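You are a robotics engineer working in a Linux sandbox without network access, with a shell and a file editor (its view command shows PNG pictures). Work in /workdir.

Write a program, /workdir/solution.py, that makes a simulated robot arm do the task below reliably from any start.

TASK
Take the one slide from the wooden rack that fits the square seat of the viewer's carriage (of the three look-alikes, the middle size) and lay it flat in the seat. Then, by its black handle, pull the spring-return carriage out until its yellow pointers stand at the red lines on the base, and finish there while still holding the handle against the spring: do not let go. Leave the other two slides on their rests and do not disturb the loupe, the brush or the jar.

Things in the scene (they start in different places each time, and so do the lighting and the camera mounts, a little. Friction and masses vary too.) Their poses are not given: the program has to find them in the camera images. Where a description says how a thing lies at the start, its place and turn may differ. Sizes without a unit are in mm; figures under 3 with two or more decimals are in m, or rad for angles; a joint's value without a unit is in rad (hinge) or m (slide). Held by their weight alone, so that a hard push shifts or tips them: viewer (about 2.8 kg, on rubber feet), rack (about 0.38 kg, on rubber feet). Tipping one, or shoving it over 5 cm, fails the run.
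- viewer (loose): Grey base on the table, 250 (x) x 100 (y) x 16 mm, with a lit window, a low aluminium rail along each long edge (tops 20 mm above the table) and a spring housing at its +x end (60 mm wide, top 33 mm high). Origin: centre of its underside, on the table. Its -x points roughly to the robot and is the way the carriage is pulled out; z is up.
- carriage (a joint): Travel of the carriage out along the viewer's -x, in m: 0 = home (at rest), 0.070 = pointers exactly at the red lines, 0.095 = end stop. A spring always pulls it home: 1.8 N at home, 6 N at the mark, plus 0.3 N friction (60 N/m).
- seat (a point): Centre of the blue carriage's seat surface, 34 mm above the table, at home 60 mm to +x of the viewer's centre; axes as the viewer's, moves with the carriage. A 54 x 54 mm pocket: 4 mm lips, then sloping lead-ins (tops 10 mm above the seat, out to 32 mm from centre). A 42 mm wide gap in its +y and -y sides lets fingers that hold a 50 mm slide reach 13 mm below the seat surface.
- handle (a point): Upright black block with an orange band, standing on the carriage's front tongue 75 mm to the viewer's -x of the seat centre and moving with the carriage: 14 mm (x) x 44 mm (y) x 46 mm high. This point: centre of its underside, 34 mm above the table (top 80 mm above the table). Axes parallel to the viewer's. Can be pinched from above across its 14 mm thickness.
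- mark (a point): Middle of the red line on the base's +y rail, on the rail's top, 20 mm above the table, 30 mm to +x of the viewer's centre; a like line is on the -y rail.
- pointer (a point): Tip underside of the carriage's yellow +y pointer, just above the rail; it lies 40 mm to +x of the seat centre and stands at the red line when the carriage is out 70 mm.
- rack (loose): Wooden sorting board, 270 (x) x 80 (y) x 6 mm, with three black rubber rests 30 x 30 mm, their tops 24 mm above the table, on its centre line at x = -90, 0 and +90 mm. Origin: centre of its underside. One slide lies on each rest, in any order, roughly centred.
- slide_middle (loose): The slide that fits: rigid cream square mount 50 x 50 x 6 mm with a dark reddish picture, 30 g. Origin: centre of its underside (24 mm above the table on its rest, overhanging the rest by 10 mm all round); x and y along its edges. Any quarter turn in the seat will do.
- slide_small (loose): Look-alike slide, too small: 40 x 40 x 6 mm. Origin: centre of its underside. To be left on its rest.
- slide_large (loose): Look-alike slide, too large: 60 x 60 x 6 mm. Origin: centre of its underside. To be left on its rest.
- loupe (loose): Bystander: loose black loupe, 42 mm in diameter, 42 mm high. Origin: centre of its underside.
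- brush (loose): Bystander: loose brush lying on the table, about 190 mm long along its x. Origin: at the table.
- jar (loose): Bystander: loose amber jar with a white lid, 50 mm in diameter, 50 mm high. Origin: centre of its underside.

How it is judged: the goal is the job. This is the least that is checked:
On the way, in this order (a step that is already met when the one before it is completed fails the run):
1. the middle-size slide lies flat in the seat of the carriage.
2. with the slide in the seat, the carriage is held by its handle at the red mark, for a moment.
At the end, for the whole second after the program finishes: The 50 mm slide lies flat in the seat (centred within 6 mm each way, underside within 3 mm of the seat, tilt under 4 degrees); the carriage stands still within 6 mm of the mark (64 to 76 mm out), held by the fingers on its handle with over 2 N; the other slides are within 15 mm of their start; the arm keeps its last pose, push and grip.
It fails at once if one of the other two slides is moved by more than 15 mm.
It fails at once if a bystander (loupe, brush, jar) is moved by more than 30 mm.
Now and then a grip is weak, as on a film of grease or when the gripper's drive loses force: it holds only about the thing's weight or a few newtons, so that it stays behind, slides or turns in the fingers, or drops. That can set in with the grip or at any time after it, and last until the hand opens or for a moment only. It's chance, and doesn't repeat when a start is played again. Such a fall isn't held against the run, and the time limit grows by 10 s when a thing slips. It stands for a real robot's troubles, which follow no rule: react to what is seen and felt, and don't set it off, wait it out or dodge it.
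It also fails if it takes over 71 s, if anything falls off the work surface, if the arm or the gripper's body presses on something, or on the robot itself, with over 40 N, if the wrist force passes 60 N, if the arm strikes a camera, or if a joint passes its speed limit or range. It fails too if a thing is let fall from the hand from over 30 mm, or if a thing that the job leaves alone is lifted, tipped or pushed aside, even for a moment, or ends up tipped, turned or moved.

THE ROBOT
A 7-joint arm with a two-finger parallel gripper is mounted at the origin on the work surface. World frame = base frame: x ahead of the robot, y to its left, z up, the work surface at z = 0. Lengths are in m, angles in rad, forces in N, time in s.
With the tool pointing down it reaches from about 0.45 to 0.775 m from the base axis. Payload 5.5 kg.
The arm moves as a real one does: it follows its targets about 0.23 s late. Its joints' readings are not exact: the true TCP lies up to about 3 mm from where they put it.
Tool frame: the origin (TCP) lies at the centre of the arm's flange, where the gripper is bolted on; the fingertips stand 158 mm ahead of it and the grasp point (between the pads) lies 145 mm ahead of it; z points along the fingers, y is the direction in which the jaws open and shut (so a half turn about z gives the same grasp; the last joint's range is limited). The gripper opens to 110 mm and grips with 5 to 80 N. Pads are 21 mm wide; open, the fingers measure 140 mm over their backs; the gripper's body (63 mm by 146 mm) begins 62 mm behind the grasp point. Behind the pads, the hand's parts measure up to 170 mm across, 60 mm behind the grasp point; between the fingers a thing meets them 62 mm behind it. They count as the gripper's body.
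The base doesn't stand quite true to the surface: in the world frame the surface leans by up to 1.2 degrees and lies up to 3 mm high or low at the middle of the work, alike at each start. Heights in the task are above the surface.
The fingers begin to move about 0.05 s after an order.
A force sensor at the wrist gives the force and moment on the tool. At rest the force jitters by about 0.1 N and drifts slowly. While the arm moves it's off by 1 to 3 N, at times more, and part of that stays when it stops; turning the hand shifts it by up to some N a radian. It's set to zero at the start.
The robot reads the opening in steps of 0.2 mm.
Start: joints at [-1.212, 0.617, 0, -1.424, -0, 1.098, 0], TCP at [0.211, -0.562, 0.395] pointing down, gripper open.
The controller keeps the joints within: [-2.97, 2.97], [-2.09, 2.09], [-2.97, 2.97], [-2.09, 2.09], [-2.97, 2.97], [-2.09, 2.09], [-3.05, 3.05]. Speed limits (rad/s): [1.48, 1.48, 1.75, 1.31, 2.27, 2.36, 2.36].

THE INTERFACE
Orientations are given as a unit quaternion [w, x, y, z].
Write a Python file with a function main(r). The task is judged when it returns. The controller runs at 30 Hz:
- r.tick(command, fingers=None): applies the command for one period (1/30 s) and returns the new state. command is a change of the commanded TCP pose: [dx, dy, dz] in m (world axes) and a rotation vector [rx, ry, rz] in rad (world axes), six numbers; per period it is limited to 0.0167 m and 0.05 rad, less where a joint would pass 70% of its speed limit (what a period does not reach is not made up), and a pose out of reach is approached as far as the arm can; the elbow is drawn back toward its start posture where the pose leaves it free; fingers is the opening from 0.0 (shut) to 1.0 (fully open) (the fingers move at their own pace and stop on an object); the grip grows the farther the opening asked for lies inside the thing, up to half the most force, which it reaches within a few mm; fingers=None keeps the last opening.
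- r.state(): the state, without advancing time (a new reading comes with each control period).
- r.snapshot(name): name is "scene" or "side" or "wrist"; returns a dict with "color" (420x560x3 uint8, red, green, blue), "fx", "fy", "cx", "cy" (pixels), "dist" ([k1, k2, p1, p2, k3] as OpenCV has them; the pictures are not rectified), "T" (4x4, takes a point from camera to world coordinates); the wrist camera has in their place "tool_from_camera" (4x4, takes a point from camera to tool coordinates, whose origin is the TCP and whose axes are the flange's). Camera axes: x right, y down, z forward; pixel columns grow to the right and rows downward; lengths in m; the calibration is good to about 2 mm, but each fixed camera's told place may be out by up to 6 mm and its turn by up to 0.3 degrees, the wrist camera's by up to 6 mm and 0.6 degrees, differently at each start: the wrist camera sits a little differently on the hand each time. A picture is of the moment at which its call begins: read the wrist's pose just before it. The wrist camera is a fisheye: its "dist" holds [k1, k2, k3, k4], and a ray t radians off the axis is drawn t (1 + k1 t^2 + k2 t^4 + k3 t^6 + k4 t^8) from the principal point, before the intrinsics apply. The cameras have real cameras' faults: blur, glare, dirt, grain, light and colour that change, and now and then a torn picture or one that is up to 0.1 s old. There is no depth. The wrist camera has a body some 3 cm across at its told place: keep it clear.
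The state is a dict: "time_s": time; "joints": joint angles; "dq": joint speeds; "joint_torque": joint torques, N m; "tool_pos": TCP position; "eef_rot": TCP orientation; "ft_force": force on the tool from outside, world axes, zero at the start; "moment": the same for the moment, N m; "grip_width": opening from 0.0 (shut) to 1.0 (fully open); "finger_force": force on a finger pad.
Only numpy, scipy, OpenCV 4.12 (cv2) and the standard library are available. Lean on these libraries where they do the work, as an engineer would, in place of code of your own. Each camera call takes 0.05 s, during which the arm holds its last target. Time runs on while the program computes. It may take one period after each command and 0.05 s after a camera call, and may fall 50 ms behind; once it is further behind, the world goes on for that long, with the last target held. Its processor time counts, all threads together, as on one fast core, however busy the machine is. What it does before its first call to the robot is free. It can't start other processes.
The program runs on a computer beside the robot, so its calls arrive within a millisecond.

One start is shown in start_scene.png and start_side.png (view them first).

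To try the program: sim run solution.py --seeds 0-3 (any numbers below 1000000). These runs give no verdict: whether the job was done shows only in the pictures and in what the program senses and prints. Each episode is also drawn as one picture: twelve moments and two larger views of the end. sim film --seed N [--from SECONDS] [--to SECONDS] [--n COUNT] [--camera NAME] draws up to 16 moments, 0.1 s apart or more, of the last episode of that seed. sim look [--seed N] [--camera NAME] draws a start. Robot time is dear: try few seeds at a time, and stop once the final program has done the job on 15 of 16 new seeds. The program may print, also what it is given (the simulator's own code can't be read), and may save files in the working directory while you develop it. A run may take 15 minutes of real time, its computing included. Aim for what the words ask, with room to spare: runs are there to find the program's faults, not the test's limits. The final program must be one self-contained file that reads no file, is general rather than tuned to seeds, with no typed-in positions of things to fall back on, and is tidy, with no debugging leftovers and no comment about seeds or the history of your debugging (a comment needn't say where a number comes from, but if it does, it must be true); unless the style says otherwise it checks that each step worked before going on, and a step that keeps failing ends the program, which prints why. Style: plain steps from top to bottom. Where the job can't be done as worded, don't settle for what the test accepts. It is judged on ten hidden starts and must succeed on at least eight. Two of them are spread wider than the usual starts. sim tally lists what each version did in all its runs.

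View /workdir/start_scene.png

View /workdir/start_side.png

```bash
cd /workdir; ls -la; sim --help; sim run --help; sim look --help; sim film --help; nproc; python3 -V
```

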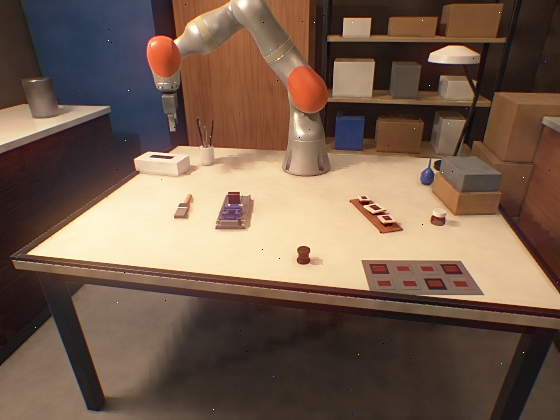

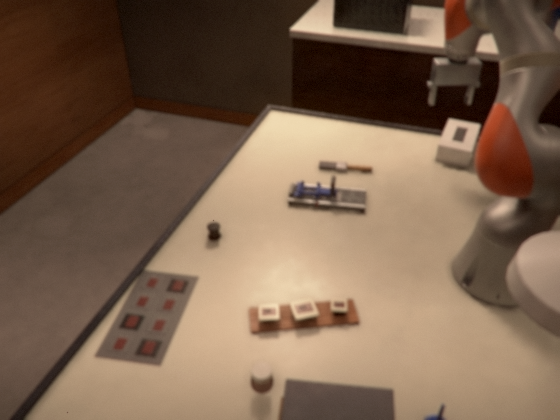

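```text
total 580
drwxr-xr-x  3 agent agent   4096 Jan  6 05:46 .
drwxr-xr-x 23 root  root    4096 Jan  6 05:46 ..
drwxr-xr-x  2 agent agent   4096 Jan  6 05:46 pics
-rw-r--r--  1 agent agent 291777 Jan  1  1970 start_scene.png
-rw-r--r--  1 agent agent 283105 Jan  1  1970 start_side.png
usage: sim [-h] {run,look,film,tally} ...

positional arguments:
  {run,look,film,tally}

options:
  -h, --help            show this help message and exit
usage: sim run [-h] [--seeds SEEDS] [--film] program

positional arguments:
  program

options:
  -h, --help     show this help message and exit
  --seeds SEEDS
  --film
usage: sim look [-h] [--seed SEED] [--camera CAMERA]

options:
  -h, --help       show this help message and exit
  --seed SEED
  --camera CAMERA
usage: sim film [-h] [--seed SEED] [--from START] [--to STOP] [--n N]
                [--camera CAMERA]

options:
  -h, --help       show this help message and exit
  --seed SEED
  --from START
  --to STOP
  --n N
  --camera CAMERA
4
Python 3.13.15
```

```bash
cd /workdir; for s in 0 1 2 3 4 5; do sim look --seed $s; done; sim look --seed 0 --camera wrist; ls pics; sim tally
```

```text
picture: /workdir/pics/look_1.png
picture: /workdir/pics/look_2.png
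picture: /workdir/pics/look_3.png
picture: /workdir/pics/look_4.png
picture: /workdir/pics/look_5.png
picture: /workdir/pics/look_6.png
picture: /workdir/pics/look_7.png
look_1.png
look_2.png
look_3.png
look_4.png
look_5.png
look_6.png
look_7.png
no runs yet
```

```bash
cd /workdir; python3 -c "
import cv2,numpy as np
im=[cv2.imread(f'pics/look_{i}.png') for i in range(1,8)]
print([i.shape for i in im])
cv2.imwrite('m.png',np.vstack([np.hstack(im[0:3]),np.hstack(im[3:6])]))"
```

View /workdir/m.png

View /workdir/pics/look_7.png

```text
[(420, 560, 3), (420, 560, 3), (420, 560, 3), (420, 560, 3), (420, 560, 3), (420, 560, 3), (420, 560, 3)]
```

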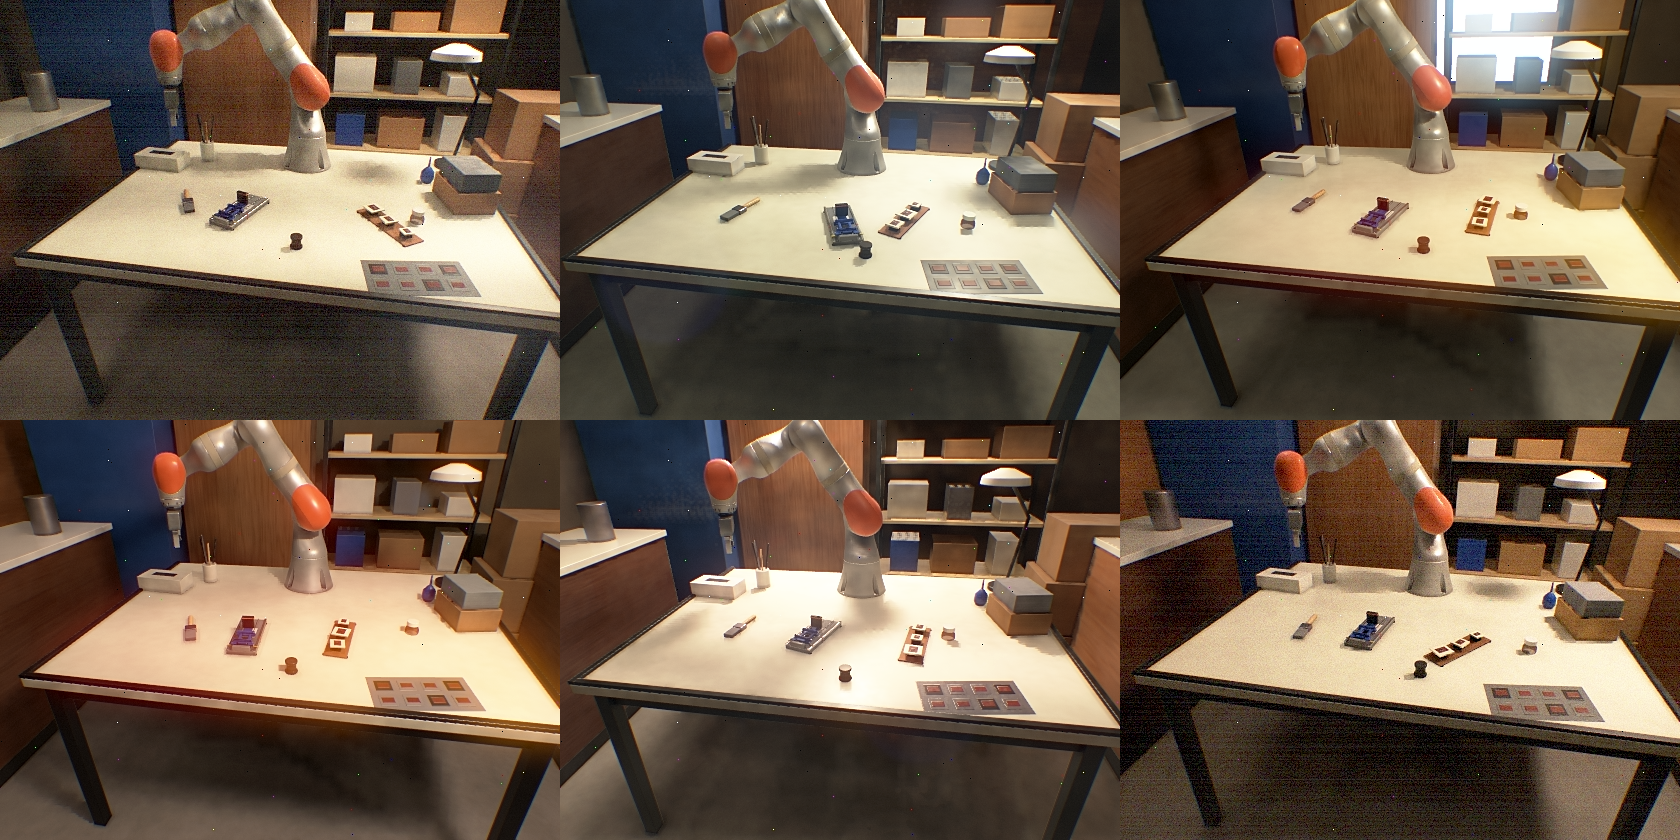

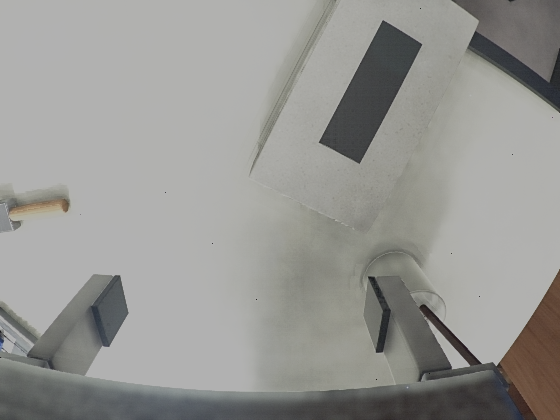

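```bash
cd /workdir; mkdir -p d; cat > ex1.py <<'E'
import numpy as np, pickle, time, os
from scipy.spatial.transform import Rotation as Ro
np.set_printoptions(precision=4,suppress=True)
def main(r):
    s=r.state(); print(s)
    log=[]
    def snap(n):
        s=r.state(); d=r.snapshot(n); d['s']=s; d['n']=n; log.append(d); return d
    for n in ['scene','side','wrist']:
        d=snap(n); print({k:v for k,v in d.items() if k not in('color','s')})
    q=s['eef_rot']; R=Ro.from_quat([*q[1:],q[0]]); print(R.as_matrix())
    pickle.dump(log,open('d/ex1.pkl','wb'))
E
sim run ex1.py --seeds 0
```

```text
seed 0: ran (1.45 s)
  peaks (forces smoothed over 0.04 s; joint_speed as a share of its limit): {'wrist_N': 0.04, 'joint_speed': 0.0}
  printed:
    {'time_s': 0.0, 'joints': array([-1.212 ,  0.6173,  0.    , -1.4244, -0.    ,  1.0983,  0.    ]), 'dq': array([-0.002 , -0.0009, -0.0018, -0.0004,  0.001 ,  0.0025,  0.0004]), 'joint_torque': array([  0.4382, -60.1777,  -0.2529,  24.8318,  -0.636 ,  -0.0182,
             0.052 ]), 'tool_pos': array([ 0.2106, -0.5616,  0.395 ]), 'eef_rot': array([ 0.0007,  0.5696,  0.8219, -0.0005]), 'ft_force': array([0., 0., 0.]), 'moment': array([-0.0034, -0.0022, -0.0051]), 'finger_force': 0.0, 'grip_width': 0.9990950226244344}
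    {'fx': 378.0991666666667, 'fy': 377.6208333333334, 'cx': 283.57166666666666, 'cy': 209.75083333333333, 'dist': array([-0.0562,  0.0644,  0.0006,  0.0008, -0.0208]), 'T': array([[-0.1707,  0.4503, -0.8764,  1.7469],
           [ 0.9853,  0.0867, -0.1473,  0.1882],
           [ 0.0096, -0.8886, -0.4585,  0.6632],
           [ 0.    ,  0.    ,  0.    ,  1.    ]]), 'n': 'scene'}
    {'fx': 529.4333333333334, 'fy': 529.4333333333334, 'cx': 294.20000000000005, 'cy': 221.98333333333332, 'dist': array([-0.0024,  0.    ,  0.    ,  0.    ,  0.    ]), 'T': array([[-0.9525, -0.1997,  0.23  ,  0.2186],
           [-0.3036,  0.5625, -0.769 ,  1.1828],
           [ 0.0242, -0.8023, -0.5964,  0.9823],
           [ 0.    ,  0.    ,  0.    ,  1.    ]]), 'n': 'side'}
    {'fx': 366.8875, 'fy': 366.625, 'cx': 279.5, 'cy': 209.5, 'dist': array([-0.012,  0.   ,  0.   ,  0.   ]), 'tool_from_camera': array([[-0.001 ,  0.945 ,  0.327 , -0.0846],
           [-1.    , -0.0008, -0.0006, -0.019 ],
           [-0.0003, -0.327 ,  0.945 ,  0.0195],
           [ 0.    ,  0.    ,  0.    ,  1.    ]]), 'n': 'wrist'}
    [[-0.3511  0.9363  0.0006]
     [ 0.9363  0.3511 -0.0015]
     [-0.0016  0.     -1.    ]]
1 run
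```

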